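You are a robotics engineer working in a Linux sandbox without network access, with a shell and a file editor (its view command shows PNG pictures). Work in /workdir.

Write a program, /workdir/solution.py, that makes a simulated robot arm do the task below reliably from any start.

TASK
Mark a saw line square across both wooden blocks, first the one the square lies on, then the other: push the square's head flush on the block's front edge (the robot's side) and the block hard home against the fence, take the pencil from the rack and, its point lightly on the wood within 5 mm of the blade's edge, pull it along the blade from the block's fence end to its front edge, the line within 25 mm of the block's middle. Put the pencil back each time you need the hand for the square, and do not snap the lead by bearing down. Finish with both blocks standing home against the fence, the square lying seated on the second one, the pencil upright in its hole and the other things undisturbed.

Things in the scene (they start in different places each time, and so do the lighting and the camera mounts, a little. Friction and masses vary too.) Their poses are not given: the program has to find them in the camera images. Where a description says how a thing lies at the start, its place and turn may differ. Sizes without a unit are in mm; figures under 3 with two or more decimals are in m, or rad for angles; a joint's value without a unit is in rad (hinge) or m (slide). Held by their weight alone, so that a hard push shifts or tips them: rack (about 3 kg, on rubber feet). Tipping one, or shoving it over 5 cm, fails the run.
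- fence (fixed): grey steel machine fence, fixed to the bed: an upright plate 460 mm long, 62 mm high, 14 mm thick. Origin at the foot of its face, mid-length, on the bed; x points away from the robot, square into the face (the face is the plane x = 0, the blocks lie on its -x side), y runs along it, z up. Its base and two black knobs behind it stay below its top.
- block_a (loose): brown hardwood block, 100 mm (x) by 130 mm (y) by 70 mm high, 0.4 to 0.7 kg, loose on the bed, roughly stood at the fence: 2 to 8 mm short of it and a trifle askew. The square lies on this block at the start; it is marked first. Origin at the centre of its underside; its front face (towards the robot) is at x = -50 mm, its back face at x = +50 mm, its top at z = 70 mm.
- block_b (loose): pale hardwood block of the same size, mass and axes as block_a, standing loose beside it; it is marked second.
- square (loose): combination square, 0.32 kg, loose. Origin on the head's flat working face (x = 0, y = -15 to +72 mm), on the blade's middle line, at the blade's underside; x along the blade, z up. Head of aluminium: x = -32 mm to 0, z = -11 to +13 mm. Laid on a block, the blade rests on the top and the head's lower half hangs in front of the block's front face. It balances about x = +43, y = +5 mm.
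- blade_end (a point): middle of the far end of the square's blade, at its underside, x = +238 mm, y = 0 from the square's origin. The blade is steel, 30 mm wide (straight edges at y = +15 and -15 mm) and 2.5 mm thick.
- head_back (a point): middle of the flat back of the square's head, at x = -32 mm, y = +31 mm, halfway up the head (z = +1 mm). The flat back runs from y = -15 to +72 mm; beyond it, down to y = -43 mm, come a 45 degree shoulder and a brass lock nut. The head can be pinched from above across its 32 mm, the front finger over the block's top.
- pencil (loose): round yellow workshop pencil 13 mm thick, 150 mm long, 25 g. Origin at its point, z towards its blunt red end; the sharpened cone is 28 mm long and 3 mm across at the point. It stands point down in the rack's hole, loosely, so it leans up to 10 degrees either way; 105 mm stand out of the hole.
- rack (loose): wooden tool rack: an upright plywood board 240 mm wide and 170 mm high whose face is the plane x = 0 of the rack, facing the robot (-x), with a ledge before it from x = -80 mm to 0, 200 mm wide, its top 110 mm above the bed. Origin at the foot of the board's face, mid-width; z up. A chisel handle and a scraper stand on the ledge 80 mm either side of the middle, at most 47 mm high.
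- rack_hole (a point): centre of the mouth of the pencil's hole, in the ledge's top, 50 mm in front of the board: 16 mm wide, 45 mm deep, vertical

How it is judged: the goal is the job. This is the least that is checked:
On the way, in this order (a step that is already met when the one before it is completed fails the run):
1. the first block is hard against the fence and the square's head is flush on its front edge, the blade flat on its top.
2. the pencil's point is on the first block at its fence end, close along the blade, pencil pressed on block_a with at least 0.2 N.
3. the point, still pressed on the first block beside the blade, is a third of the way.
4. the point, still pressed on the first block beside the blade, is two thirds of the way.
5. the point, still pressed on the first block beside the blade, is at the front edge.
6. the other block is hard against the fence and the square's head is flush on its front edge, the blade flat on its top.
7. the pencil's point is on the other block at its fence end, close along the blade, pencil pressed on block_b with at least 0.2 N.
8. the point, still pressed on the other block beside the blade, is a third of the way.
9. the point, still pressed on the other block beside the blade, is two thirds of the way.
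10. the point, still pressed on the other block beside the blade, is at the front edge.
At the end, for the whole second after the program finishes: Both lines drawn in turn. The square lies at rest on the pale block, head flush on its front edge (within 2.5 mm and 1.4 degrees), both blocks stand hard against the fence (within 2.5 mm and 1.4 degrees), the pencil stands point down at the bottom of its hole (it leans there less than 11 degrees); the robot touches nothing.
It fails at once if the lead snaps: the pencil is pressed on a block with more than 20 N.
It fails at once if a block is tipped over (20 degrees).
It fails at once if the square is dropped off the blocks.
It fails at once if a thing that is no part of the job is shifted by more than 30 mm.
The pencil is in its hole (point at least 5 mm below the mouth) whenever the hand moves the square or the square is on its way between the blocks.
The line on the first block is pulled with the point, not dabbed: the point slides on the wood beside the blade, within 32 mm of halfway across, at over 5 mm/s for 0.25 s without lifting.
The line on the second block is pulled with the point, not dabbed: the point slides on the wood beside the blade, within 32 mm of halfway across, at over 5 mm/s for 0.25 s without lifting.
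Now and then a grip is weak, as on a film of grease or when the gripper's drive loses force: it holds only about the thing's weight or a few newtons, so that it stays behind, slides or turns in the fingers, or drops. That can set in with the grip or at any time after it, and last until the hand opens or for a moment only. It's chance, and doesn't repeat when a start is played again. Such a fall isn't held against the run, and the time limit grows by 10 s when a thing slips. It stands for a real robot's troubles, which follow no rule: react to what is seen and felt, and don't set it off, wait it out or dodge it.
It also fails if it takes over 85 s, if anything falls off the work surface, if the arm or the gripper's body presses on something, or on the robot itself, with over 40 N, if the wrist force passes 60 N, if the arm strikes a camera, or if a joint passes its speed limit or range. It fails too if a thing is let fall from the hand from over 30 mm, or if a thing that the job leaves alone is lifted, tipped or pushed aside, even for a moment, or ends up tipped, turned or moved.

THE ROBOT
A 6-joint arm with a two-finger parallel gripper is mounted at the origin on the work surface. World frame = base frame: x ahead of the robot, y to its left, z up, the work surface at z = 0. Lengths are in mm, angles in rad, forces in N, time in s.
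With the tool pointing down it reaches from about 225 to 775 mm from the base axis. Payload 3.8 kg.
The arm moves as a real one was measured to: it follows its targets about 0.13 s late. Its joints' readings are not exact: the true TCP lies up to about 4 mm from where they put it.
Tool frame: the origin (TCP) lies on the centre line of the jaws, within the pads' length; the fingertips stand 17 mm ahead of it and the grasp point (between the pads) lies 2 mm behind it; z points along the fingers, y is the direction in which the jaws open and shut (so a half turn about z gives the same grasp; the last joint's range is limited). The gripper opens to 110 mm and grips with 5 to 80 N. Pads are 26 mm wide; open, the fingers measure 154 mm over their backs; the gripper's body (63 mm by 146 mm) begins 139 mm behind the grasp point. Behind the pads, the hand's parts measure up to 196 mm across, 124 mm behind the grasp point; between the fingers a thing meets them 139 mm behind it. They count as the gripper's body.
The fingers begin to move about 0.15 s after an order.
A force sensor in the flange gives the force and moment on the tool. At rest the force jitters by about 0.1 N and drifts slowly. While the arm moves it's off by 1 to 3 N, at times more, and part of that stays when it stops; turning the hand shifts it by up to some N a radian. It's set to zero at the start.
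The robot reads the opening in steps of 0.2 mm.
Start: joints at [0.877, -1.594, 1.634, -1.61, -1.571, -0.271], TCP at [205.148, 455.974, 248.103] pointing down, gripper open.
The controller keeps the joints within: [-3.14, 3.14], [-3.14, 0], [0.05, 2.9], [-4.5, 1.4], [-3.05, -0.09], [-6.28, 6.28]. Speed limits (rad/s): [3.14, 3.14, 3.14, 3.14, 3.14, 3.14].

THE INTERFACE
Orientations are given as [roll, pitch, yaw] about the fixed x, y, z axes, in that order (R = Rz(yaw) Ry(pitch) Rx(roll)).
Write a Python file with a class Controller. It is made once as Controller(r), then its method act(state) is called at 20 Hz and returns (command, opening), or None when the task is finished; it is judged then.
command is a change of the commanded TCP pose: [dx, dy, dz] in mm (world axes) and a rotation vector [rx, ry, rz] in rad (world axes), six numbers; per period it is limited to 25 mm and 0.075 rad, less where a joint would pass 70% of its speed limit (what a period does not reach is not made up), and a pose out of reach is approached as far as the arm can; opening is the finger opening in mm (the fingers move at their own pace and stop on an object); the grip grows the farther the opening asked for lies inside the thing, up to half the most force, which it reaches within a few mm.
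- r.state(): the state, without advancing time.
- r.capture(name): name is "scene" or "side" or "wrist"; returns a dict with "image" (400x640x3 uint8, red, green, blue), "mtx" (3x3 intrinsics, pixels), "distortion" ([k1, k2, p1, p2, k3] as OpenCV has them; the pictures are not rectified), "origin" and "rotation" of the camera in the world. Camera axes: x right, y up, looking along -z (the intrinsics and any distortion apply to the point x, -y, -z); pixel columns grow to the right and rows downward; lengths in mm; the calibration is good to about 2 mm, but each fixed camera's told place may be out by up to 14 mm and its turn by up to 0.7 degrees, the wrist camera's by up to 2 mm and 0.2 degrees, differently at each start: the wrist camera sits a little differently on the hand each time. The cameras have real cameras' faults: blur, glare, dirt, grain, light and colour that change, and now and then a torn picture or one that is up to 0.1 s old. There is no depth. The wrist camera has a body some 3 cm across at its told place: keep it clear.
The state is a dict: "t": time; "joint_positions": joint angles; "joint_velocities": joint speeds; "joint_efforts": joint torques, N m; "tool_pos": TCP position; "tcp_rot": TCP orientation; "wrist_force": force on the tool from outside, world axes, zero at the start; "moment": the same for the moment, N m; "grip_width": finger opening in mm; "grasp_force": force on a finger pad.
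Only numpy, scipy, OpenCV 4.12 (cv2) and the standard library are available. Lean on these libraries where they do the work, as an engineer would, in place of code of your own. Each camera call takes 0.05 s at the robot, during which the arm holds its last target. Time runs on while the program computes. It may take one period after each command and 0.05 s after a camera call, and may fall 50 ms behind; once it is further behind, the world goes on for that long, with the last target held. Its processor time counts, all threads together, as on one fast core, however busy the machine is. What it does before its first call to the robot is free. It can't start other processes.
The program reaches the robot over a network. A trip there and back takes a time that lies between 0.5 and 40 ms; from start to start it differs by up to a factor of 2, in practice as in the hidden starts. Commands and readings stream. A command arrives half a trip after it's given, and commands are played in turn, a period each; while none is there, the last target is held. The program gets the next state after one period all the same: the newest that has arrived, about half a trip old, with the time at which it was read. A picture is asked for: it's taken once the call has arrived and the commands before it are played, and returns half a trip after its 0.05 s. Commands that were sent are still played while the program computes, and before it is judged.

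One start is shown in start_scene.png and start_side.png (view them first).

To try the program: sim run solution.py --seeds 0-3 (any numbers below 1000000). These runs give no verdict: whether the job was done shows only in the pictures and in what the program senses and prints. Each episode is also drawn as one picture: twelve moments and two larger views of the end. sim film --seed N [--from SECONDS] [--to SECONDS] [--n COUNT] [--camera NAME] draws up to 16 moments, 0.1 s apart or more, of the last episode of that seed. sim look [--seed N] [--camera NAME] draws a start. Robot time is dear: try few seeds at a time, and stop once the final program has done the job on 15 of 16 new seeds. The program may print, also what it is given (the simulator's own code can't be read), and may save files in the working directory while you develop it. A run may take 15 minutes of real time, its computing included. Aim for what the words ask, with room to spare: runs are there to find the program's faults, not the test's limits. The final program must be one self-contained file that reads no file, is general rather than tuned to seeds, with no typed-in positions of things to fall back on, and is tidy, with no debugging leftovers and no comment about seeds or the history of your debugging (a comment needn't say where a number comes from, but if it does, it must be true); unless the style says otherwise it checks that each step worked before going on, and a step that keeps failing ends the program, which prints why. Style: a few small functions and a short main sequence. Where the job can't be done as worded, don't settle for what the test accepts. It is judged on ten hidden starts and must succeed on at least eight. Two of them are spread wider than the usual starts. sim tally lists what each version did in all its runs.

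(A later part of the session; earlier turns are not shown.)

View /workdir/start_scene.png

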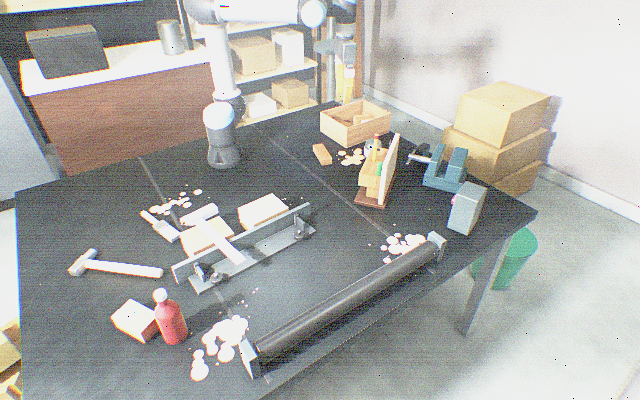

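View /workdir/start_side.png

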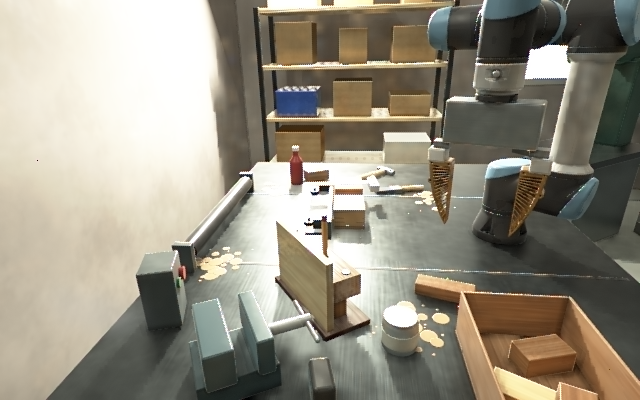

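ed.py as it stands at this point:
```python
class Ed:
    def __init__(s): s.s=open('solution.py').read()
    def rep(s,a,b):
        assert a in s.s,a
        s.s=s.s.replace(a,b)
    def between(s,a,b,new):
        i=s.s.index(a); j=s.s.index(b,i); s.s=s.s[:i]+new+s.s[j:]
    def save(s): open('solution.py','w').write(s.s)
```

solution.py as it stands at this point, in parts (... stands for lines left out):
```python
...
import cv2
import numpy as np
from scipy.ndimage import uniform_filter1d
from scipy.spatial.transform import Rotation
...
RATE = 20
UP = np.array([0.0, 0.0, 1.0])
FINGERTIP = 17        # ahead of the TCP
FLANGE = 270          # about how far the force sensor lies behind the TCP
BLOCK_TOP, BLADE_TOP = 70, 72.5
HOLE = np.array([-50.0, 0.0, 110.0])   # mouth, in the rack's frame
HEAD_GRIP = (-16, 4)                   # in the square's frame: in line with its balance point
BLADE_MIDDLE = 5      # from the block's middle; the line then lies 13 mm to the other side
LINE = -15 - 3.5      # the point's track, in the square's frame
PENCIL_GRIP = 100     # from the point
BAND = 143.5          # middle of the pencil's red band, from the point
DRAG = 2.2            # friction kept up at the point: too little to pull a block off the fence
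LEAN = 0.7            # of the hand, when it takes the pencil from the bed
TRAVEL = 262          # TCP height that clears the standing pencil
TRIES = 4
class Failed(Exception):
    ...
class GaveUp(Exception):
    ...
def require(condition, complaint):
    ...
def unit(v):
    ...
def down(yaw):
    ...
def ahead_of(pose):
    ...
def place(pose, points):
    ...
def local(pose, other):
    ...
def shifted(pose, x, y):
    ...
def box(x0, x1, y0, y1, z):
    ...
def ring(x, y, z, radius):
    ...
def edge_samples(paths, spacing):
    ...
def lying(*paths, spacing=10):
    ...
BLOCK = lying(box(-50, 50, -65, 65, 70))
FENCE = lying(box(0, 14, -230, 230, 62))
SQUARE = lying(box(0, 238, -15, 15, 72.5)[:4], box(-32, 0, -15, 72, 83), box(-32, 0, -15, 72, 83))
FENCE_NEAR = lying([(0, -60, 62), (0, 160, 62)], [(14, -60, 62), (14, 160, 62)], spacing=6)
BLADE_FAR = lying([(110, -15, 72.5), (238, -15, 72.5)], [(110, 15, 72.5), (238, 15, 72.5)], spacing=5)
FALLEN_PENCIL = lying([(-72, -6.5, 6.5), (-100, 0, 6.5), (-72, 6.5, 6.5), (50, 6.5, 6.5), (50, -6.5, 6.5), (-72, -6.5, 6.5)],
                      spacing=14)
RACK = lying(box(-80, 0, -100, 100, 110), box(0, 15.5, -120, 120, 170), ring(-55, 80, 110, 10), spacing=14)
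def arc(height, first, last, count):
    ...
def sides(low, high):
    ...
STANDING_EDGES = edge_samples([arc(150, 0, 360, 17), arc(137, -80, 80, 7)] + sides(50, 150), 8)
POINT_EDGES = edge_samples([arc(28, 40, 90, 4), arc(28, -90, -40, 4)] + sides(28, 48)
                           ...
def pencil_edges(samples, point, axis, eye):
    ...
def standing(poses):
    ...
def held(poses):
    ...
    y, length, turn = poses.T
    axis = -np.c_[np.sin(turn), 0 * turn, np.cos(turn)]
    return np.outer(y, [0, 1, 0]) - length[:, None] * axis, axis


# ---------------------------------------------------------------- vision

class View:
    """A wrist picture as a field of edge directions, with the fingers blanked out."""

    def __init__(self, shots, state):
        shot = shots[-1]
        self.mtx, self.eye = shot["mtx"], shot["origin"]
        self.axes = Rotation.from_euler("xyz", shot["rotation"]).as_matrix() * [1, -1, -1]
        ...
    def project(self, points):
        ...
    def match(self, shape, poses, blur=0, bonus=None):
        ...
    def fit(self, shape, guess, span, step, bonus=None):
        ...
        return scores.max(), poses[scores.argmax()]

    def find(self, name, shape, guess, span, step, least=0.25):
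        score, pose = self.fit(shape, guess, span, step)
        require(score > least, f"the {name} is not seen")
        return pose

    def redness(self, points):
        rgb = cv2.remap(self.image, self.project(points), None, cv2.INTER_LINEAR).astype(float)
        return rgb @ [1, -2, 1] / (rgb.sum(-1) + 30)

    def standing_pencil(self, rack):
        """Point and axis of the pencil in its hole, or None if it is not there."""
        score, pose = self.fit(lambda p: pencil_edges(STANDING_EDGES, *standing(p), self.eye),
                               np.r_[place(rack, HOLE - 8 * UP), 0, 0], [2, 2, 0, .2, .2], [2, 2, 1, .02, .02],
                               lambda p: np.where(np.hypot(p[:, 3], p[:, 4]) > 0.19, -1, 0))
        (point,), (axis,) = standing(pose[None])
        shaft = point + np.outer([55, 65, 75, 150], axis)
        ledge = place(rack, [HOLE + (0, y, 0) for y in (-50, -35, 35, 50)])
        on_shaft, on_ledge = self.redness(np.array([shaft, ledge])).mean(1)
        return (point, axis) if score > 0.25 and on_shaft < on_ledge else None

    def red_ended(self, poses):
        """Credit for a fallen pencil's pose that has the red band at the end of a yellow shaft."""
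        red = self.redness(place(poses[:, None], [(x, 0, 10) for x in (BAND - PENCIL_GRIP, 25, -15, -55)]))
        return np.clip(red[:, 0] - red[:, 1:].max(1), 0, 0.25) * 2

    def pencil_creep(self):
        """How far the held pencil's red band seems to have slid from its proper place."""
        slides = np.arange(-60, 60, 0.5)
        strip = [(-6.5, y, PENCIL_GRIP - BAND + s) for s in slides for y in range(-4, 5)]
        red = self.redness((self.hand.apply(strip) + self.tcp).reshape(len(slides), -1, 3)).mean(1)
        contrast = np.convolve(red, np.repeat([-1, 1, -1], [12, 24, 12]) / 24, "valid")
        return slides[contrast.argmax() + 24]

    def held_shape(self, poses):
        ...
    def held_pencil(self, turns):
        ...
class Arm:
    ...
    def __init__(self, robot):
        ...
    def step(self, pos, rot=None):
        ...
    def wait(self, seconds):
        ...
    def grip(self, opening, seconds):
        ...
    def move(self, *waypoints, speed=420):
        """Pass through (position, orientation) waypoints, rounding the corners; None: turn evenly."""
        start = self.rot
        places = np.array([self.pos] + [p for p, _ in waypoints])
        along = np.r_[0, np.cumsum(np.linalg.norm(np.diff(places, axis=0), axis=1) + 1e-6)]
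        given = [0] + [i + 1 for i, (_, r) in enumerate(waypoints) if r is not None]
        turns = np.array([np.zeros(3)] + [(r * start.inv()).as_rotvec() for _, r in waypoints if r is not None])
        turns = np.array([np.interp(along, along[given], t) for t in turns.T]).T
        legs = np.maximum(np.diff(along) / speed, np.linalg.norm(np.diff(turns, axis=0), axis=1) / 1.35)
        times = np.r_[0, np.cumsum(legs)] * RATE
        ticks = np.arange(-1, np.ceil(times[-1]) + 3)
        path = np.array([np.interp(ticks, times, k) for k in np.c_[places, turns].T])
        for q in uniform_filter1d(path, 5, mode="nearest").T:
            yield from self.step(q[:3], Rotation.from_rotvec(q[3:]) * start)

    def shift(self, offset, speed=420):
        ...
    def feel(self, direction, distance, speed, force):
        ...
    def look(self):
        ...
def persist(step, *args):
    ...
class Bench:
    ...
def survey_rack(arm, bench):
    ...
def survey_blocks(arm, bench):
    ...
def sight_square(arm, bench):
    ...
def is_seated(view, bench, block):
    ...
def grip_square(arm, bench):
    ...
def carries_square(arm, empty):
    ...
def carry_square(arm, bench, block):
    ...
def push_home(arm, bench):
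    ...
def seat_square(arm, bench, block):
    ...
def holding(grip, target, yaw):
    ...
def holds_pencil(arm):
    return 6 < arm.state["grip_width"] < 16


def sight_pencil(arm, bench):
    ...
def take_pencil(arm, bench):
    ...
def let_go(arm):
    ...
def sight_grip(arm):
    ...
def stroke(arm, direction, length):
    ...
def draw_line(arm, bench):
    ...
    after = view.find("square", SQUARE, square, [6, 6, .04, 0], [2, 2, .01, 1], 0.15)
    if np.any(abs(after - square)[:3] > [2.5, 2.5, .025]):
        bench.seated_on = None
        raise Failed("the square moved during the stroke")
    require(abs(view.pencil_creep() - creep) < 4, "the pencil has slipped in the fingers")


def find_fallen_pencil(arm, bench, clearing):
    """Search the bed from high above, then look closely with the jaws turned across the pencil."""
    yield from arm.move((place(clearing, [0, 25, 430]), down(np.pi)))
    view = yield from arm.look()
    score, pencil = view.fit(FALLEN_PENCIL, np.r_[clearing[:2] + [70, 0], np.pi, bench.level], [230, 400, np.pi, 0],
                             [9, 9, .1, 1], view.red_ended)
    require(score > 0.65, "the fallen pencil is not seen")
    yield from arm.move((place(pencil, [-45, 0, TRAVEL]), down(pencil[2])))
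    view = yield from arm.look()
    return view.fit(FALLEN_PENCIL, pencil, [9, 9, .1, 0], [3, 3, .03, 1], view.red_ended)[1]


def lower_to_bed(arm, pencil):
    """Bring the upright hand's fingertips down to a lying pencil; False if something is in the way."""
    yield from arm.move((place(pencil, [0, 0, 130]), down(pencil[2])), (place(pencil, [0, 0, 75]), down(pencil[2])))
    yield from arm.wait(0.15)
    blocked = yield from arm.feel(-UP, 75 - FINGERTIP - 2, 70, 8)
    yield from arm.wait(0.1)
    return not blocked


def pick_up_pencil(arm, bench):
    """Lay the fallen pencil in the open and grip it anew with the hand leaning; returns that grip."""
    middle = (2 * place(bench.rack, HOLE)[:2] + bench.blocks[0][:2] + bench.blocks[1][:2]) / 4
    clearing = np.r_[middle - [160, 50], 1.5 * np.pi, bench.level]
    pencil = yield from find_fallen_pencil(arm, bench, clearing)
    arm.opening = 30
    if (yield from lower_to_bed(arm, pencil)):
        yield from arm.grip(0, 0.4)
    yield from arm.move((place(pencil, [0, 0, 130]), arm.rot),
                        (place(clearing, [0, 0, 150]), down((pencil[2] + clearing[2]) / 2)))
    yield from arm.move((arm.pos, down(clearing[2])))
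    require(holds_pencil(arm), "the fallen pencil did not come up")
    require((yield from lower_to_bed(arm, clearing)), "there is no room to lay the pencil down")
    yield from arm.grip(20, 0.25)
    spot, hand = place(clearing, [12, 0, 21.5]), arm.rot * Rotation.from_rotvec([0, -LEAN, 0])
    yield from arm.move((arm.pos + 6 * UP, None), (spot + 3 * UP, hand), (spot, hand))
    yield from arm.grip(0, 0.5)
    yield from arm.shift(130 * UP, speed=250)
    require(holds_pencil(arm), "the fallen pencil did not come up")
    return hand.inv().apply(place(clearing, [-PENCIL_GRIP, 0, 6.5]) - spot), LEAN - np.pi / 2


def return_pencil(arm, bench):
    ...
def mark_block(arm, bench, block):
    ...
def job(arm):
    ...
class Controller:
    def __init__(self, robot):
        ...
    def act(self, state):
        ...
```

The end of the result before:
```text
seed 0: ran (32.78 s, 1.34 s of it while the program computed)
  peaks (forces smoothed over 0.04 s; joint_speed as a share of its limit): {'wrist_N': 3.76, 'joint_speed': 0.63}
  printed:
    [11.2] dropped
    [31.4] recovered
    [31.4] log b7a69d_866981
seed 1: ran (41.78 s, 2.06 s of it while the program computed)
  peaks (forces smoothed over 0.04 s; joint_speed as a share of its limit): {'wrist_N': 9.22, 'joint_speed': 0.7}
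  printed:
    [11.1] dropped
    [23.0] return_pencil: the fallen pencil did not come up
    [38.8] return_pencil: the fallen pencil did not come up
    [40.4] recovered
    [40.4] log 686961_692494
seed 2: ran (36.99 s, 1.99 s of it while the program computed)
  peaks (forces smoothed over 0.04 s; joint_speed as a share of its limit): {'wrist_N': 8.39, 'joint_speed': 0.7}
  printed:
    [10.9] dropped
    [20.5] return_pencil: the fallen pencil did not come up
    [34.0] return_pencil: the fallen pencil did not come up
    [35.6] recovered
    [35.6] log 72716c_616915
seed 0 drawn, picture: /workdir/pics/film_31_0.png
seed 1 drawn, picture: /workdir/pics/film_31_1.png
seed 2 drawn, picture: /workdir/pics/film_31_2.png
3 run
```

```bash
cd /workdir; for k in b7a69d_866981 686961_692494 72716c_616915; do python3 rep.py $k fits | tail -n +5; done; python3 rep.py 686961_692494 pics 7 8 10; cp m.png m1.png; python3 rep.py 72716c_616915 pics 7 8 10; python3 -c "
import cv2,numpy as np
cv2.imwrite('m.png',np.vstack([cv2.imread(f) for f in ('m1.png','m.png')]))"; python3 rep.py 686961_692494 ticks 17 23 4 | cut -c1-140; python3 rep.py 686961_692494 ticks 29.5 39 5| cut -c1-140;  python3 rep.py 72716c_616915 ticks 16 20 4| cut -c1-140;python3 rep.py 72716c_616915 ticks 26 34 5| cut -c1-140
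```

View /workdir/m.png

```text
4 12.6 sight_pencil rack 0.43 491.6 425.5 0.824 -1.6 | pencil 0.32 459.6 390.8 100.4 0.121 0.147
5 14.2 find_fallen_pencil fallen 1.32 257.2 209.1 2.3 -1.6
6 16.1 find_fallen_pencil fallen 1.02 260.1 210.6 2.3 -1.6
7 31.4 sight_pencil rack 0.43 491.5 425.5 0.826 -1.6 | pencil 0.53 455.9 389.2 100.4 -0.058 0.029
4 12.5 sight_pencil rack 0.51 511.9 434.4 0.768 -1.6 | pencil 0.28 477.9 401.6 100.4 0.123 0.144
5 14.1 find_fallen_pencil fallen 1.34 403.1 203.2 0.759 -1.6
6 17.2 find_fallen_pencil fallen 1.32 406.8 200.4 0.756 -1.6
7 24.6 sight_pencil rack 0.52 512.0 434.4 0.767 -1.6 | pencil 0.30 478.0 401.7 100.4 0.124 0.144
8 26.2 find_fallen_pencil fallen 1.33 404.9 201.2 0.752 -1.6
9 29.3 find_fallen_pencil fallen 1.33 408.7 198.6 0.750 -1.6
10 40.4 sight_pencil rack 0.63 511.5 433.9 0.768 -1.6 | pencil 0.56 477.6 401.2 100.4 0.108 0.074
4 12.3 sight_pencil rack 0.57 576.7 331.4 0.646 -1.6 | pencil 0.28 538.7 303.3 100.4 0.149 0.118
5 13.9 find_fallen_pencil fallen 0.86 260.9 208.5 2.3 -1.6
6 15.9 find_fallen_pencil fallen 1.32 257.2 209.1 2.3 -1.6
7 22.1 sight_pencil rack 0.56 576.8 331.3 0.646 -1.6 | pencil 0.28 538.9 303.2 100.4 0.149 0.118
8 23.7 find_fallen_pencil fallen 0.81 262.5 206.5 2.3 -1.6
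9 25.6 find_fallen_pencil fallen 1.32 256.3 209.5 2.3 -1.6
10 35.6 sight_pencil rack 0.71 576.5 331.4 0.644 -1.6 | pencil 0.65 538.5 303.4 100.4 0.118 0.055
17.36 ['lower_to_bed', 'move'] [381.38 180.68 220.74] [-9.64 -7.64 36.17] [-4.13  7.54  1.62] [-0.03  0.14  0.15] 110.0 0.0
17.56 ['lower_to_bed', 'move'] [401.39 196.16 141.02] [-16.22 -13.38  70.75] [-3.92  8.82  0.92] [0.01 0.06 0.16] 50.9 0.0
17.76 ['lower_to_bed', 'move'] [406.82 200.36  79.91] [-4.13 -3.97 54.54] [-3.37  8.96 -0.23] [ 0.14 -0.12  0.15] 30.3 0.0
17.96 ['lower_to_bed', 'wait'] [406.82 200.36  73.4 ] [-0.61 -0.29  7.79] [-3.79  8.78 -2.58] [0.07 0.02 0.16] 30.1 0.0
18.16 ['lower_to_bed', 'feel'] [406.82 200.36  62.9 ] [ 0.02 -0.   10.19] [-3.72  8.1   1.38] [ 0.05 -0.    0.15] 30.1 0.0
18.36 ['lower_to_bed', 'feel'] [406.82 200.36  48.9 ] [ 0.08  0.02 12.75] [-3.86  8.5   0.53] [0.05 0.03 0.16] 30.1 0.0
18.56 ['lower_to_bed', 'feel'] [406.82 200.36  34.9 ] [ 0.04  0.01 12.82] [-4.03  8.02  0.12] [0.04 0.02 0.15] 30.1 0.0
18.76 ['lower_to_bed', 'feel'] [406.82 200.36  20.9 ] [ 0.03  0.01 12.82] [-3.61  8.26  0.56] [0.04 0.02 0.15] 30.1 0.0
18.96 ['grip', 'wait'] [406.82 200.36  17.4 ] [-0.11 -0.02  2.91] [-3.48  8.03 -0.57] [0.04 0.02 0.14] 30.1 0.0
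19.16 ['grip', 'wait'] [406.82 200.36  17.4 ] [-0.04 -0.01  0.1 ] [-3.95  8.09  0.23] [0.04 0.02 0.14] 25.2 0.0
19.36 ['pick_up_pencil', 'move'] [406.82 200.36  21.6 ] [-0.03 -0.   -4.21] [-3.93  8.21  0.18] [0.04 0.04 0.15] 9.6 40.0
19.56 ['pick_up_pencil', 'move'] [406.82 200.36  80.4 ] [ -0.49  -0.11 -53.18] [-3.68  8.23 -2.68] [0.04 0.02 0.15] 12.0 0.7
19.76 ['pick_up_pencil', 'move'] [402.33 193.48 128.41] [  4.96   6.43 -42.84] [-2.87  8.55  1.22] [ 0.1  -0.03  0.16] 0.5 0.0
19.96 ['pick_up_pencil', 'move'] [392.34 178.16 132.3 ] [ 9.52 13.6  -5.93] [-4.35  9.    1.33] [0.09 0.01 0.16] 0.5 0.0
20.16 ['pick_up_pencil', 'move'] [382.2  162.63 135.03] [ 9.36 14.16 -2.57] [-5.55  8.42  0.59] [0.04 0.04 0.15] 0.5 0.0
20.36 ['pick_up_pencil', 'move'] [372.07 147.09 137.76] [ 9.33 14.18 -2.45] [-6.67  7.18  0.01] [0.03 0.05 0.14] 0.5 0.0
20.56 ['pick_up_pencil', 'move'] [361.93 131.56 140.49] [ 9.32 14.17 -2.45] [-6.98  5.57 -0.22] [0.03 0.04 0.13] 0.5 0.0
20.76 ['pick_up_pencil', 'move'] [351.8  116.02 143.22] [ 9.32 14.17 -2.45] [-7.2   4.12 -0.44] [0.03 0.04 0.11] 0.5 0.0
20.96 ['pick_up_pencil', 'move'] [341.66 100.49 145.95] [ 9.33 14.16 -2.44] [-7.07  3.27 -0.44] [0.02 0.03 0.08] 0.5 0.0
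21.16 ['pick_up_pencil', 'move'] [333.66  88.23 148.1 ] [ 7.23 10.95 -1.89] [-6.19  2.59 -0.26] [-0.01  0.05  0.06] 0.5 0.0
21.36 ['pick_up_pencil', 'move'] [332.55  86.53 148.4 ] [ 1.34  1.92 -0.28] [-6.69  0.8  -0.27] [-0.07  0.09  0.06] 0.5 0.0
21.56 ['pick_up_pencil', 'move'] [332.55  86.53 148.4 ] [0.1  0.07 0.02] [-5.78  0.74  0.03] [0.01 0.05 0.03] 0.5 0.0
21.76 ['pick_up_pencil', 'move'] [332.55  86.53 148.4 ] [0.01 0.   0.01] [-4.65  0.31  0.26] [0.01 0.03 0.02] 0.5 0.0
21.96 ['pick_up_pencil', 'move'] [332.55  86.53 148.4 ] [ 0.  0. -0.] [-4.27  0.03 -0.53] [-0.01  0.02  0.01] 0.5 0.0
22.16 ['pick_up_pencil', 'move'] [332.55  86.53 148.4 ] [-0. -0. -0.] [-2.48 -0.19 -0.21] [-0.    0.01 -0.  ] 0.5 0.0
22.36 ['pick_up_pencil', 'move'] [332.55  86.53 148.4 ] [-0.   -0.01  0.  ] [-1.69 -0.62 -0.14] [-0.01  0.02 -0.01] 0.5 0.0
22.56 ['pick_up_pencil', 'move'] [332.55  86.53 148.4 ] [ 0.   -0.    0.01] [0.02 0.04 0.38] [ 0.    0.   -0.01] 0.5 0.0
22.76 ['pick_up_pencil', 'move'] [332.55  86.53 148.4 ] [ 0. -0.  0.] [0.79 0.25 0.57] [-0.01  0.    0.  ] 0.5 0.0
22.96 ['pick_up_pencil', 'move'] [332.55  86.53 148.4 ] [ 0.   -0.01  0.  ] [1.44 1.9  0.47] [0.01 0.   0.02] 0.5 0.0
29.57 ['lower_to_bed', 'move'] [399.2  191.29 161.21] [-17.08 -13.79  67.13] [-3.8   7.8   1.87] [-0.03  0.11  0.15] 71.1 0.0
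29.82 ['lower_to_bed', 'move'] [408.7  198.58  79.94] [-4.18 -3.99 54.56] [-2.86  8.95 -0.42] [ 0.13 -0.13  0.16] 30.3 0.0
30.07 ['lower_to_bed', 'wait'] [408.7  198.58  73.4 ] [-0.54 -0.19  3.48] [-3.44  8.33 -0.68] [0.05 0.02 0.14] 30.1 0.0
30.32 ['lower_to_bed', 'feel'] [408.7  198.58  55.9 ] [ 0.11  0.01 12.3 ] [-3.77  8.46  0.6 ] [0.05 0.01 0.15] 30.1 0.0
30.57 ['lower_to_bed', 'feel'] [408.7  198.58  38.4 ] [ 0.04  0.01 12.82] [-3.12  8.18 -0.07] [0.03 0.03 0.15] 30.1 0.0
30.82 ['lower_to_bed', 'feel'] [408.7  198.58  20.9 ] [ 0.04  0.   12.83] [-3.39  8.2   0.17] [0.05 0.01 0.15] 30.1 0.0
31.07 ['grip', 'wait'] [408.7  198.58  17.4 ] [-0.13 -0.03  1.35] [-3.62  8.52 -0.57] [0.05 0.04 0.16] 30.1 0.0
31.32 ['grip', 'wait'] [408.7  198.58  17.4 ] [-0.02 -0.01  0.01] [-4.14  8.4   0.24] [0.04 0.01 0.15] 7.3 40.0
31.57 ['pick_up_pencil', 'move'] [408.7  198.58  59.4 ] [ -0.41  -0.08 -38.38] [-3.89  8.49 -2.54] [0.05 0.02 0.16] 7.3 40.0
31.82 ['pick_up_pencil', 'move'] [404.11 191.82 128.41] [  5.05   6.32 -42.86] [-3.69  8.92  1.27] [ 0.11 -0.04  0.15] 7.3 40.0
32.08 ['pick_up_pencil', 'move'] [391.29 172.96 132.97] [ 9.71 13.7  -3.97] [-5.11  8.46 -0.86] [0.06 0.03 0.16] 7.3 40.0
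32.33 ['pick_up_pencil', 'move'] [378.33 153.88 136.38] [ 9.52 13.93 -2.49] [-6.21  7.57 -0.56] [0.03 0.04 0.14] 7.3 40.0
32.58 ['pick_up_pencil', 'move'] [365.36 134.8  139.79] [ 9.52 13.92 -2.46] [-6.39  5.93 -0.58] [0.04 0.04 0.13] 7.3 40.0
32.83 ['pick_up_pencil', 'move'] [352.39 115.72 143.2 ] [ 9.53 13.92 -2.46] [-6.77  4.57 -0.37] [0.03 0.05 0.1 ] 7.3 40.0
33.08 ['pick_up_pencil', 'move'] [339.43  96.64 146.6 ] [ 9.53 13.91 -2.46] [-7.67  2.58 -0.57] [0.01 0.04 0.08] 7.3 40.0
33.33 ['pick_up_pencil', 'move'] [332.59  86.57 148.4 ] [ 4.19  6.05 -1.04] [-6.65  0.99  0.76] [-0.05  0.1   0.06] 7.3 40.0
33.58 ['pick_up_pencil', 'move'] [332.59  86.57 148.4 ] [ 0.15  0.18 -0.02] [-6.26  1.28 -0.32] [-0.01  0.05  0.03] 7.3 40.0
33.83 ['pick_up_pencil', 'move'] [332.59  86.57 148.4 ] [-0.01  0.01 -0.02] [-4.38  0.65 -0.07] [0.   0.04 0.03] 7.3 40.0
34.08 ['pick_up_pencil', 'move'] [332.59  86.57 148.4 ] [-0.02 -0.   -0.02] [-3.61 -0.57 -0.32] [-0.01  0.03  0.02] 7.3 40.0
34.33 ['pick_up_pencil', 'move'] [332.59  86.57 148.4 ] [-0.02 -0.   -0.01] [-2.37 -0.89 -0.06] [-0.    0.03 -0.01] 7.3 40.0
34.58 ['pick_up_pencil', 'move'] [332.59  86.57 148.4 ] [-0.02  0.   -0.01] [-0.81 -0.47  0.36] [-0.01  0.03  0.  ] 7.3 40.0
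34.83 ['pick_up_pencil', 'move'] [332.59  86.57 148.4 ] [-0.03  0.   -0.03] [ 0.61  0.68 -0.71] [ 0.   -0.    0.01] 7.3 40.0
35.08 ['lower_to_bed', 'move'] [332.59  86.57 144.2 ] [-0.01 -0.    4.19] [ 1.48  1.66 -0.42] [0.01 0.   0.02] 7.3 40.0
35.33 ['lower_to_bed', 'move'] [332.59  86.57  82.4 ] [ 0.8  -0.11 46.19] [1.91 1.37 1.54] [-0.    0.    0.01] 7.3 40.0
35.58 ['lower_to_bed', 'wait'] [332.59  86.57  73.4 ] [-0.37  0.04  4.4 ] [ 1.24  1.47 -1.72] [0.01 0.02 0.02] 7.3 40.0
35.83 ['lower_to_bed', 'feel'] [332.59  86.57  55.9 ] [ 0.11 -0.01 12.31] [1.59 2.45 0.18] [-0.   -0.    0.01] 7.3 40.0
36.08 ['lower_to_bed', 'feel'] [332.59  86.57  38.4 ] [ 0.04 -0.01 12.8 ] [ 1.63  1.87 -0.11] [0.   0.   0.02] 7.3 40.0
36.33 ['lower_to_bed', 'feel'] [332.59  86.57  20.9 ] [ 0.04 -0.01 12.81] [ 1.56  1.06 -0.12] [-0.    0.    0.01] 7.3 40.0
36.58 ['grip', 'wait'] [332.59  86.57  17.4 ] [-0.15  0.01  1.32] [ 1.55  1.58 -0.35] [-0.    0.    0.02] 7.3 40.0
36.83 ['pick_up_pencil', 'move'] [332.59  86.57  18.44] [-0.01 -0.   -1.01] [1.48 1.68 0.34] [0.02 0.   0.01] 19.1 0.0
37.08 ['pick_up_pencil', 'move'] [332.59  83.73  23.12] [-0.77  3.02 -3.64] [1.31 2.24 0.43] [-0.1  -0.    0.01] 19.9 0.0
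37.33 ['pick_up_pencil', 'move'] [332.59  76.    21.76] [-1.45  5.55 -0.14] [ 1.24  0.83 -0.6 ] [-1.04 -0.03  0.03] 19.9 0.0
37.58 ['grip', 'wait'] [332.59  74.57  19.9 ] [-0.28  0.47  0.48] [ 1.64 -0.72 -2.89] [-1.79 -0.03  0.01] 19.9 0.0
37.83 ['grip', 'wait'] [332.59  74.57  19.9 ] [ 0.04 -0.04  0.11] [-1.21 -1.73  7.  ] [-0.29  0.66  0.57] 5.1 40.0
38.08 ['shift', 'move'] [332.59  74.57  27.4 ] [ 0.07 -0.06 -7.34] [-0.94 -1.82  5.76] [-0.55  0.59  0.48] 5.1 40.0
38.33 ['shift', 'move'] [332.59  74.57  82.4 ] [ -0.13   0.06 -42.05] [ 1.06 -0.59 -3.67] [-1.88 -0.01  0.01] 4.9 40.0
38.58 ['shift', 'move'] [332.59  74.57 139.4 ] [  0.4   -0.4  -40.44] [ 1.87  0.31 -2.91] [-1.72 -0.03  0.02] 4.9 40.0
38.83 ['sight_pencil', 'move'] [336.52  83.05 158.35] [ -3.58  -8.76 -13.97] [ 1.83 -0.27 -1.53] [-1.63 -0.02  0.02] 4.9 40.0
16.16 ['lower_to_bed', 'move'] [265.83 200.04 161.63] [ 18.36 -18.21  71.42] [-2.56 -1.22  2.33] [-0.09 -0.13  0.01] 77.7 0.0
16.36 ['lower_to_bed', 'move'] [257.16 209.11  89.86] [10.5  -9.31 71.2 ] [-2.36 -0.32  1.11] [0.08 0.05 0.02] 31.3 0.0
16.56 ['lower_to_bed', 'wait'] [257.16 209.11  73.4 ] [ 0.99 -0.68 19.69] [-3.4  -0.72 -2.02] [0.06 0.03 0.03] 30.1 0.0
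16.76 ['lower_to_bed', 'feel'] [257.16 209.11  66.4 ] [-0.13 -0.07  7.99] [-3.13 -1.14 -0.17] [ 0.02 -0.04  0.02] 30.1 0.0
16.96 ['lower_to_bed', 'feel'] [257.16 209.11  52.4 ] [ 0.12  0.03 13.7 ] [-2.36 -0.18  0.16] [ 0.   -0.02  0.01] 30.1 0.0
17.16 ['lower_to_bed', 'feel'] [257.16 209.11  38.4 ] [ 0.06  0.01 13.98] [-3.35 -0.55  0.57] [ 0.   -0.02  0.02] 30.1 0.0
17.36 ['lower_to_bed', 'feel'] [257.16 209.11  24.4 ] [ 0.06  0.01 13.98] [-2.91 -0.09  0.47] [ 0.01 -0.02  0.01] 30.1 0.0
17.56 ['lower_to_bed', 'wait'] [257.16 209.11  17.4 ] [0.06 0.01 6.98] [-2.46 -0.56  0.55] [ 0.01 -0.03  0.02] 30.1 0.0
17.76 ['grip', 'wait'] [257.16 209.11  17.4 ] [-0.08 -0.03  0.35] [-2.58 -0.37  0.25] [ 0.01 -0.03  0.02] 30.1 0.0
17.96 ['grip', 'wait'] [257.16 209.11  17.4 ] [ 0.   -0.01  0.03] [-3.62 -0.72  1.58] [-0.06  0.18  0.02] 9.6 40.0
18.16 ['pick_up_pencil', 'move'] [257.16 209.11  59.4 ] [ -0.33  -0.11 -39.63] [-2.17 -0.72 -1.95] [ 0.   -0.01  0.02] 12.3 1.2
18.36 ['pick_up_pencil', 'move'] [262.57 198.32 122.96] [ -4.94  10.73 -60.47] [-2.82 -0.26 -0.92] [ 0.07 -0.    0.02] 0.5 0.0
18.56 ['pick_up_pencil', 'move'] [281.94 159.63 133.72] [-17.18  36.97 -14.24] [-3.28  1.52  1.94] [0.2  0.09 0.02] 0.5 0.0
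18.76 ['pick_up_pencil', 'move'] [302.96 117.64 138.22] [-20.36  41.95  -4.87] [-2.34  0.14  0.05] [0.02 0.01 0.03] 0.5 0.0
18.96 ['pick_up_pencil', 'move'] [323.98  75.65 142.73] [-20.59  42.2   -4.51] [-1.81  0.34 -0.09] [ 0.01 -0.01  0.04] 0.5 0.0
19.16 ['pick_up_pencil', 'move'] [343.97  35.71 147.02] [-19.61  40.19  -4.24] [-2.22 -0.43  0.55] [ 0.01 -0.01  0.03] 0.5 0.0
19.36 ['pick_up_pencil', 'move'] [350.39  22.9  148.4 ] [-7.02 14.67 -1.52] [-0.82 -1.63 -0.65] [-0.18 -0.1   0.03] 0.5 0.0
19.56 ['pick_up_pencil', 'move'] [350.39  22.9  148.4 ] [-0.43  0.86 -0.14] [-1.04 -0.87 -0.4 ] [-0.05 -0.04  0.03] 0.5 0.0
19.76 ['pick_up_pencil', 'move'] [350.39  22.9  148.4 ] [-0.02  0.03 -0.01] [-0.66 -0.88  0.23] [0.01 0.   0.01] 0.5 0.0
19.96 ['pick_up_pencil', 'move'] [350.39  22.9  148.4 ] [ 0. -0.  0.] [-0.46  0.24 -0.77] [0.   0.   0.01] 0.5 0.0
26.10 ['lower_to_bed', 'move'] [256.26 209.51  90.58] [ 11.22 -10.22  71.32] [-3.4  -0.89  1.6 ] [0.11 0.05 0.01] 31.3 0.0
26.35 ['lower_to_bed', 'wait'] [256.26 209.51  73.4 ] [ 0.26 -0.4  10.84] [-2.67 -0.08 -2.3 ] [0.03 0.02 0.03] 30.1 0.0
26.60 ['lower_to_bed', 'feel'] [256.26 209.51  59.4 ] [ 0.1   0.02 12.43] [-2.99 -0.75  0.71] [ 0.01 -0.04 -0.  ] 30.1 0.0
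26.85 ['lower_to_bed', 'feel'] [256.26 209.51  41.9 ] [ 0.06  0.02 13.96] [-2.77 -1.1   0.7 ] [ 0.02 -0.02  0.02] 30.1 0.0
27.10 ['lower_to_bed', 'feel'] [256.26 209.51  24.4 ] [ 0.07  0.01 13.99] [-2.77  0.02  0.13] [ 0.01 -0.03  0.01] 30.1 0.0
27.35 ['grip', 'wait'] [256.26 209.51  17.4 ] [-0.04 -0.02  3.75] [-2.97 -0.17 -1.05] [ 0.   -0.03  0.03] 30.1 0.0
27.60 ['grip', 'wait'] [256.26 209.51  17.4 ] [-0.03 -0.02  0.05] [-2.74 -0.98  0.39] [-0.   -0.03  0.02] 15.7 0.0
27.85 ['pick_up_pencil', 'move'] [256.26 209.51  42.6 ] [ -0.12  -0.03 -24.88] [-2.89 -1.02 -0.94] [ 0.02 -0.03  0.02] 7.3 40.0
28.10 ['pick_up_pencil', 'move'] [261.72 198.68 122.96] [ -5.02  10.76 -60.49] [-3.2  -0.17 -0.81] [0.09 0.01 0.02] 7.3 40.0
28.35 ['pick_up_pencil', 'move'] [286.63 149.34 134.85] [-18.95  39.83  -9.07] [-3.24  0.01  2.47] [0.16 0.06 0.02] 7.3 40.0
28.60 ['pick_up_pencil', 'move'] [313.2   96.68 140.49] [-20.79  42.28  -4.57] [-2.18 -0.51 -0.73] [ 0.02 -0.01  0.03] 7.3 40.0
28.85 ['pick_up_pencil', 'move'] [339.77  44.03 146.13] [-20.86  42.37  -4.48] [-1.52 -0.28  0.03] [0.01 0.01 0.01] 7.3 40.0
29.10 ['pick_up_pencil', 'move'] [350.45  22.87 148.4 ] [-7.06 14.6  -1.53] [ 0.08 -2.63 -0.08] [-0.19 -0.1   0.02] 7.3 40.0
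29.35 ['pick_up_pencil', 'move'] [350.45  22.87 148.4 ] [-0.2   0.36 -0.06] [-1.02 -0.69  0.11] [-0.01 -0.02  0.01] 7.3 40.0
29.60 ['pick_up_pencil', 'move'] [350.45  22.87 148.4 ] [-0.02  0.   -0.02] [-0.65 -1.   -0.19] [-0.    0.    0.01] 7.3 40.0
29.85 ['pick_up_pencil', 'move'] [350.45  22.87 148.4 ] [-0.02  0.   -0.02] [-0.45 -0.18 -0.75] [0.   0.01 0.01] 7.3 40.0
30.10 ['pick_up_pencil', 'move'] [350.45  22.87 148.4 ] [-0.01  0.   -0.01] [-0.03 -0.07 -0.88] [-0.01  0.    0.  ] 7.3 40.0
30.35 ['lower_to_bed', 'move'] [350.45  22.87 123.2 ] [ 0.08 -0.02 24.88] [0.15 0.76 1.07] [ 0.01 -0.   -0.02] 7.3 40.0
30.60 ['lower_to_bed', 'move'] [350.45  22.87  73.4 ] [ 0.7  -0.23 33.84] [ 0.68  0.64 -1.31] [-0. -0. -0.] 7.3 40.0
30.85 ['lower_to_bed', 'feel'] [350.45  22.87  66.4 ] [-0.19  0.05  8.14] [ 0.19  0.21 -0.6 ] [ 0.   -0.01 -0.01] 7.3 40.0
31.10 ['lower_to_bed', 'feel'] [350.45  22.87  48.9 ] [ 0.07 -0.02 13.86] [ 0.07  0.18 -0.07] [ 0.    0.01 -0.01] 7.3 40.0
31.35 ['lower_to_bed', 'feel'] [350.45  22.87  31.4 ] [ 0.04 -0.02 13.97] [ 0.25 -0.17 -0.09] [ 0.   -0.   -0.01] 7.3 40.0
31.60 ['lower_to_bed', 'wait'] [350.45  22.87  17.4 ] [ 0.04 -0.02 10.47] [ 0.34  0.22 -0.11] [-0.    0.02  0.  ] 7.3 40.0
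31.85 ['grip', 'wait'] [350.45  22.87  17.4 ] [-0.1   0.03  0.33] [ 0.39  0.9  -0.42] [-0.01  0.01 -0.01] 7.3 40.0
32.10 ['pick_up_pencil', 'move'] [350.45  22.69  20.68] [-0.08  0.37 -3.11] [-0.01  1.22 -0.25] [ 0.1  0.  -0. ] 19.8 0.0
32.35 ['pick_up_pencil', 'move'] [350.45  16.72  23.14] [-0.96  5.58 -2.48] [0.53 1.81 0.83] [-0.44 -0.   -0.02] 19.9 0.0
32.60 ['pick_up_pencil', 'move'] [350.45  11.    20.51] [-0.81  4.27  1.2 ] [ 0.34 -0.97 -0.49] [-1.43 -0.02  0.  ] 19.9 0.0
32.85 ['grip', 'wait'] [350.45  10.87  19.9 ] [-0.11 -0.02  0.01] [-0.04  0.35 -0.42] [-1.74  0.01  0.  ] 19.9 0.0
33.10 ['grip', 'wait'] [350.45  10.87  19.9 ] [ 0.01 -0.04  0.14] [-2.52 -1.34  8.02] [-0.44  0.62  0.48] 4.9 40.0
33.35 ['shift', 'move'] [350.45  10.87  44.9 ] [ -0.09   0.05 -23.45] [ 0.28  0.4  -1.6 ] [-1.87  0.01 -0.01] 4.9 40.0
33.60 ['shift', 'move'] [350.45  10.87 107.4 ] [  0.1   -0.15 -49.1 ] [ 0.39  0.21 -1.16] [-1.79 -0.01  0.  ] 4.9 40.0
33.85 ['shift', 'move'] [350.45  10.87 148.9 ] [  0.4   -0.44 -30.1 ] [-1.09 -0.02 -0.08] [-1.64 -0.01 -0.01] 4.9 40.0
```

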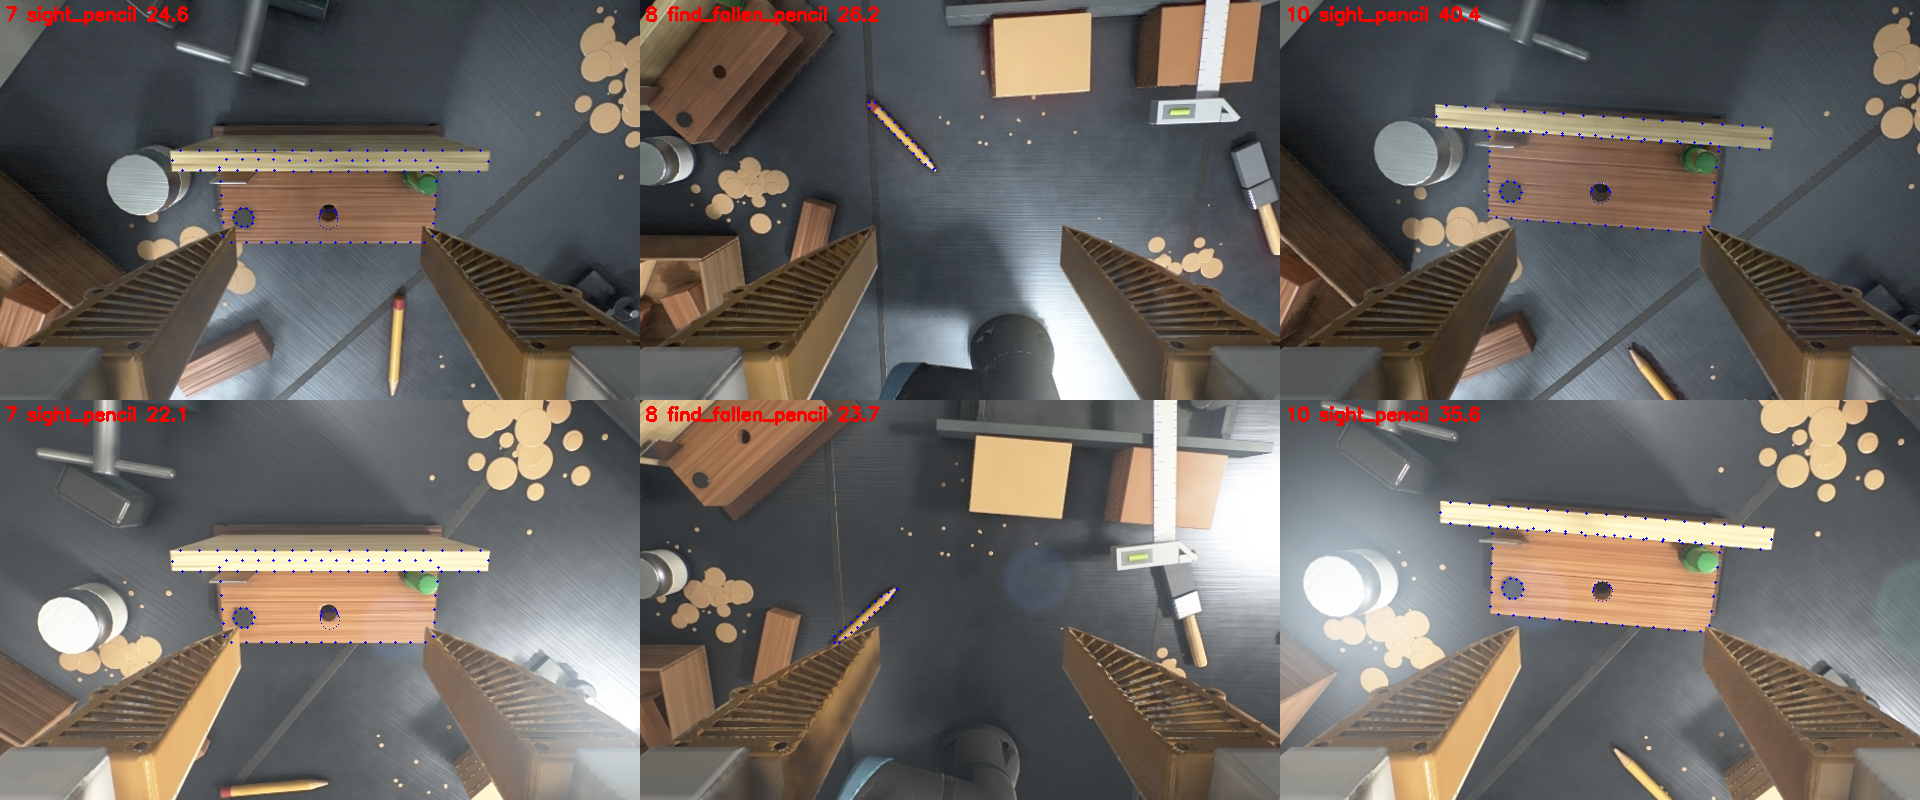

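```bash
cd /workdir; python3 - <<'E'
from ed import Ed
e=Ed()
e.between("    def redness(","    def standing_pencil(",'''    def colour(self, points):
        return cv2.remap(self.image, self.project(points), None, cv2.INTER_LINEAR).astype(float)

''')
e.rep("class View:",'''def redness(rgb):
    """Positive for red, negative for yellow."""
    return rgb @ [1, -2, 1] / (rgb.sum(-1) + 30)


class View:''')
e.rep('''        on_shaft, on_ledge = self.redness(np.array([shaft, ledge])).mean(1)
        return (point, axis) if score > 0.25 and on_shaft < on_ledge else None''','''        on_shaft, on_ledge = self.colour(np.array([shaft, ledge])).mean(1)
        yellow = redness(on_shaft) < redness(on_ledge) and on_shaft[0] > 0.55 * on_ledge[0]
        self.dbg = redness(on_shaft) - redness(on_ledge), on_shaft[0] / on_ledge[0]
        return (point, axis) if score > 0.25 and yellow else None''')
e.rep("self.redness(place(poses[:, None], [(x, 0, 10) for x in (BAND - PENCIL_GRIP, 25, -15, -55)]))","redness(self.colour(place(poses[:, None], [(x, 0, 10) for x in (BAND - PENCIL_GRIP, 25, -15, -55)])))")
e.rep("self.redness((self.hand.apply(strip) + self.tcp).reshape(len(slides), -1, 3)).mean(1)","redness(self.colour((self.hand.apply(strip) + self.tcp).reshape(len(slides), -1, 3))).mean(1)")
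e.rep('''        legs = np.maximum(np.diff(along) / speed, np.linalg.norm(np.diff(turns, axis=0), axis=1) / 1.35)
''','''        wrist = turns - np.outer(np.arctan2(places[:, 1], places[:, 0]), UP)
        legs = np.max([np.diff(along) / speed, np.linalg.norm(np.diff(turns, axis=0), axis=1) / 1.35,
                       np.linalg.norm(np.diff(wrist, axis=0), axis=1) / 1.8], axis=0)
''')
e.rep("return 6 < arm.state","return 2.5 < arm.state")
e.between("def find_fallen_pencil(","def lower_to_bed(",'''def find_fallen_pencil(arm, clearing):
    yield from arm.move((place(clearing, [0, 25, 430]), down(np.pi)))
    view = yield from arm.look()
    score, pencil = view.fit(FALLEN_PENCIL, np.r_[clearing[:2] + [70, 0], np.pi, clearing[3]], [230, 400, np.pi, 0],
                             [9, 9, .1, 1], view.red_ended)
    require(score > 0.65, "the fallen pencil is not seen")
    return pencil


''')
e.between("def pick_up_pencil(","    yield from arm.grip(20, 0.25)",'''def lift_fallen_pencil(arm, pencil):
    arm.opening = 80
    yield from arm.move((place(pencil, [-45, 0, TRAVEL]), down(pencil[2])))
    view = yield from arm.look()
    _, pencil[:] = view.fit(FALLEN_PENCIL, pencil, [30, 30, .4, 0], [5, 5, .05, 1], view.red_ended)
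    arm.opening = 30
    if (yield from lower_to_bed(arm, pencil)):
        yield from arm.grip(0, 0.4)
    yield from arm.move((place(pencil, [0, 0, 130]), arm.rot))
    require(holds_pencil(arm) and arm.state["grasp_force"] > 20, "the fallen pencil did not come up")


def pick_up_pencil(arm, bench):
    """Lay the fallen pencil in the open and grip it anew with the hand leaning; returns that grip."""
    middle = (2 * place(bench.rack, HOLE)[:2] + bench.blocks[0][:2] + bench.blocks[1][:2]) / 4
    clearing = np.r_[middle - [160, 50], 1.5 * np.pi, bench.level]
    pencil = yield from find_fallen_pencil(arm, clearing)
    yield from persist(lift_fallen_pencil, arm, pencil)
    yield from arm.move((place(clearing, [0, 0, 150]), down((pencil[2] + clearing[2]) / 2)))
    require((yield from lower_to_bed(arm, clearing)), "there is no room to lay the pencil down")
''')
e.rep("[12, 0, 21.5]","[12, 0, 20.3]")
e.save()
E
cat > t8.py <<'E'
from solution import *
import pickle,glob
for f in glob.glob('d/r_*'):
    o=[]
    for v in pickle.load(open(f,'rb'))['views']:
        if v['who']=='sight_pencil':
            w=View(v['shots'],v['state']); r=w.standing_pencil(v['fits'][0][2]); o.append('%s %.3f %.2f'%('Y' if r else 'n',*w.dbg))
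    print(f[4:],' | '.join(o))
E
python3 t8.py; sed -i '/self.dbg/d' solution.py
```

```text
68665f_959378.pkl Y -0.045 0.90 | Y -0.046 0.92 | Y -0.053 0.92
787670_293178.pkl Y -0.060 0.95 | Y -0.054 0.92 | Y -0.062 0.94
5e676e_777992.pkl Y -0.083 0.98 | Y -0.086 1.01 | Y -0.083 0.97
555553_260432.pkl Y -0.061 1.00 | Y -0.063 1.01 | Y -0.064 1.03
5b5953_23979.pkl Y -0.075 0.97 | Y -0.067 0.98 | Y -0.069 0.95
636259_314299.pkl Y -0.049 0.88 | Y -0.055 0.91 | Y -0.060 0.87
686961_594000.pkl Y -0.065 0.91 | n 0.033 0.36 | n 0.018 0.36 | n 0.035 0.36 | n 0.018 0.43
b7a69d_843120.pkl Y -0.046 1.00 | n 0.098 0.49 | Y -0.067 0.98
686961_692494.pkl Y -0.062 0.91 | n 0.037 0.35 | n 0.039 0.35 | n -0.003 0.28
54504f_697881.pkl 
b7a69d_866981.pkl Y -0.049 1.00 | n 0.098 0.50 | Y -0.058 1.00
57534f_108903.pkl Y -0.083 0.96 | Y -0.082 0.96 | Y -0.087 0.95
b7a69d_858809.pkl Y -0.046 1.00 | n 0.100 0.50
54504f_982480.pkl Y -0.076 0.86 | Y -0.070 0.87 | Y -0.074 0.85
686961_753039.pkl Y -0.061 0.91 | n 0.038 0.36
5d5853_762186.pkl Y -0.074 0.83 | Y -0.068 0.84 | Y -0.074 0.84
72716c_683336.pkl Y -0.068 1.03
49413b_33538.pkl Y -0.065 0.98 | Y -0.066 0.97 | Y -0.069 0.95
72716c_2033.pkl Y -0.067 1.02 | Y -0.070 1.02 | n 0.010 0.36 | n -0.007 0.53 | n -0.006 0.53 | n -0.009 0.55
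5c5b54_609694.pkl Y -0.087 1.05 | Y -0.087 1.08 | Y -0.081 1.00 | Y -0.088 1.09 | Y -0.080 1.01
72716c_616915.pkl Y -0.067 1.02 | n 0.004 0.36 | n 0.007 0.36 | n -0.024 0.26
```

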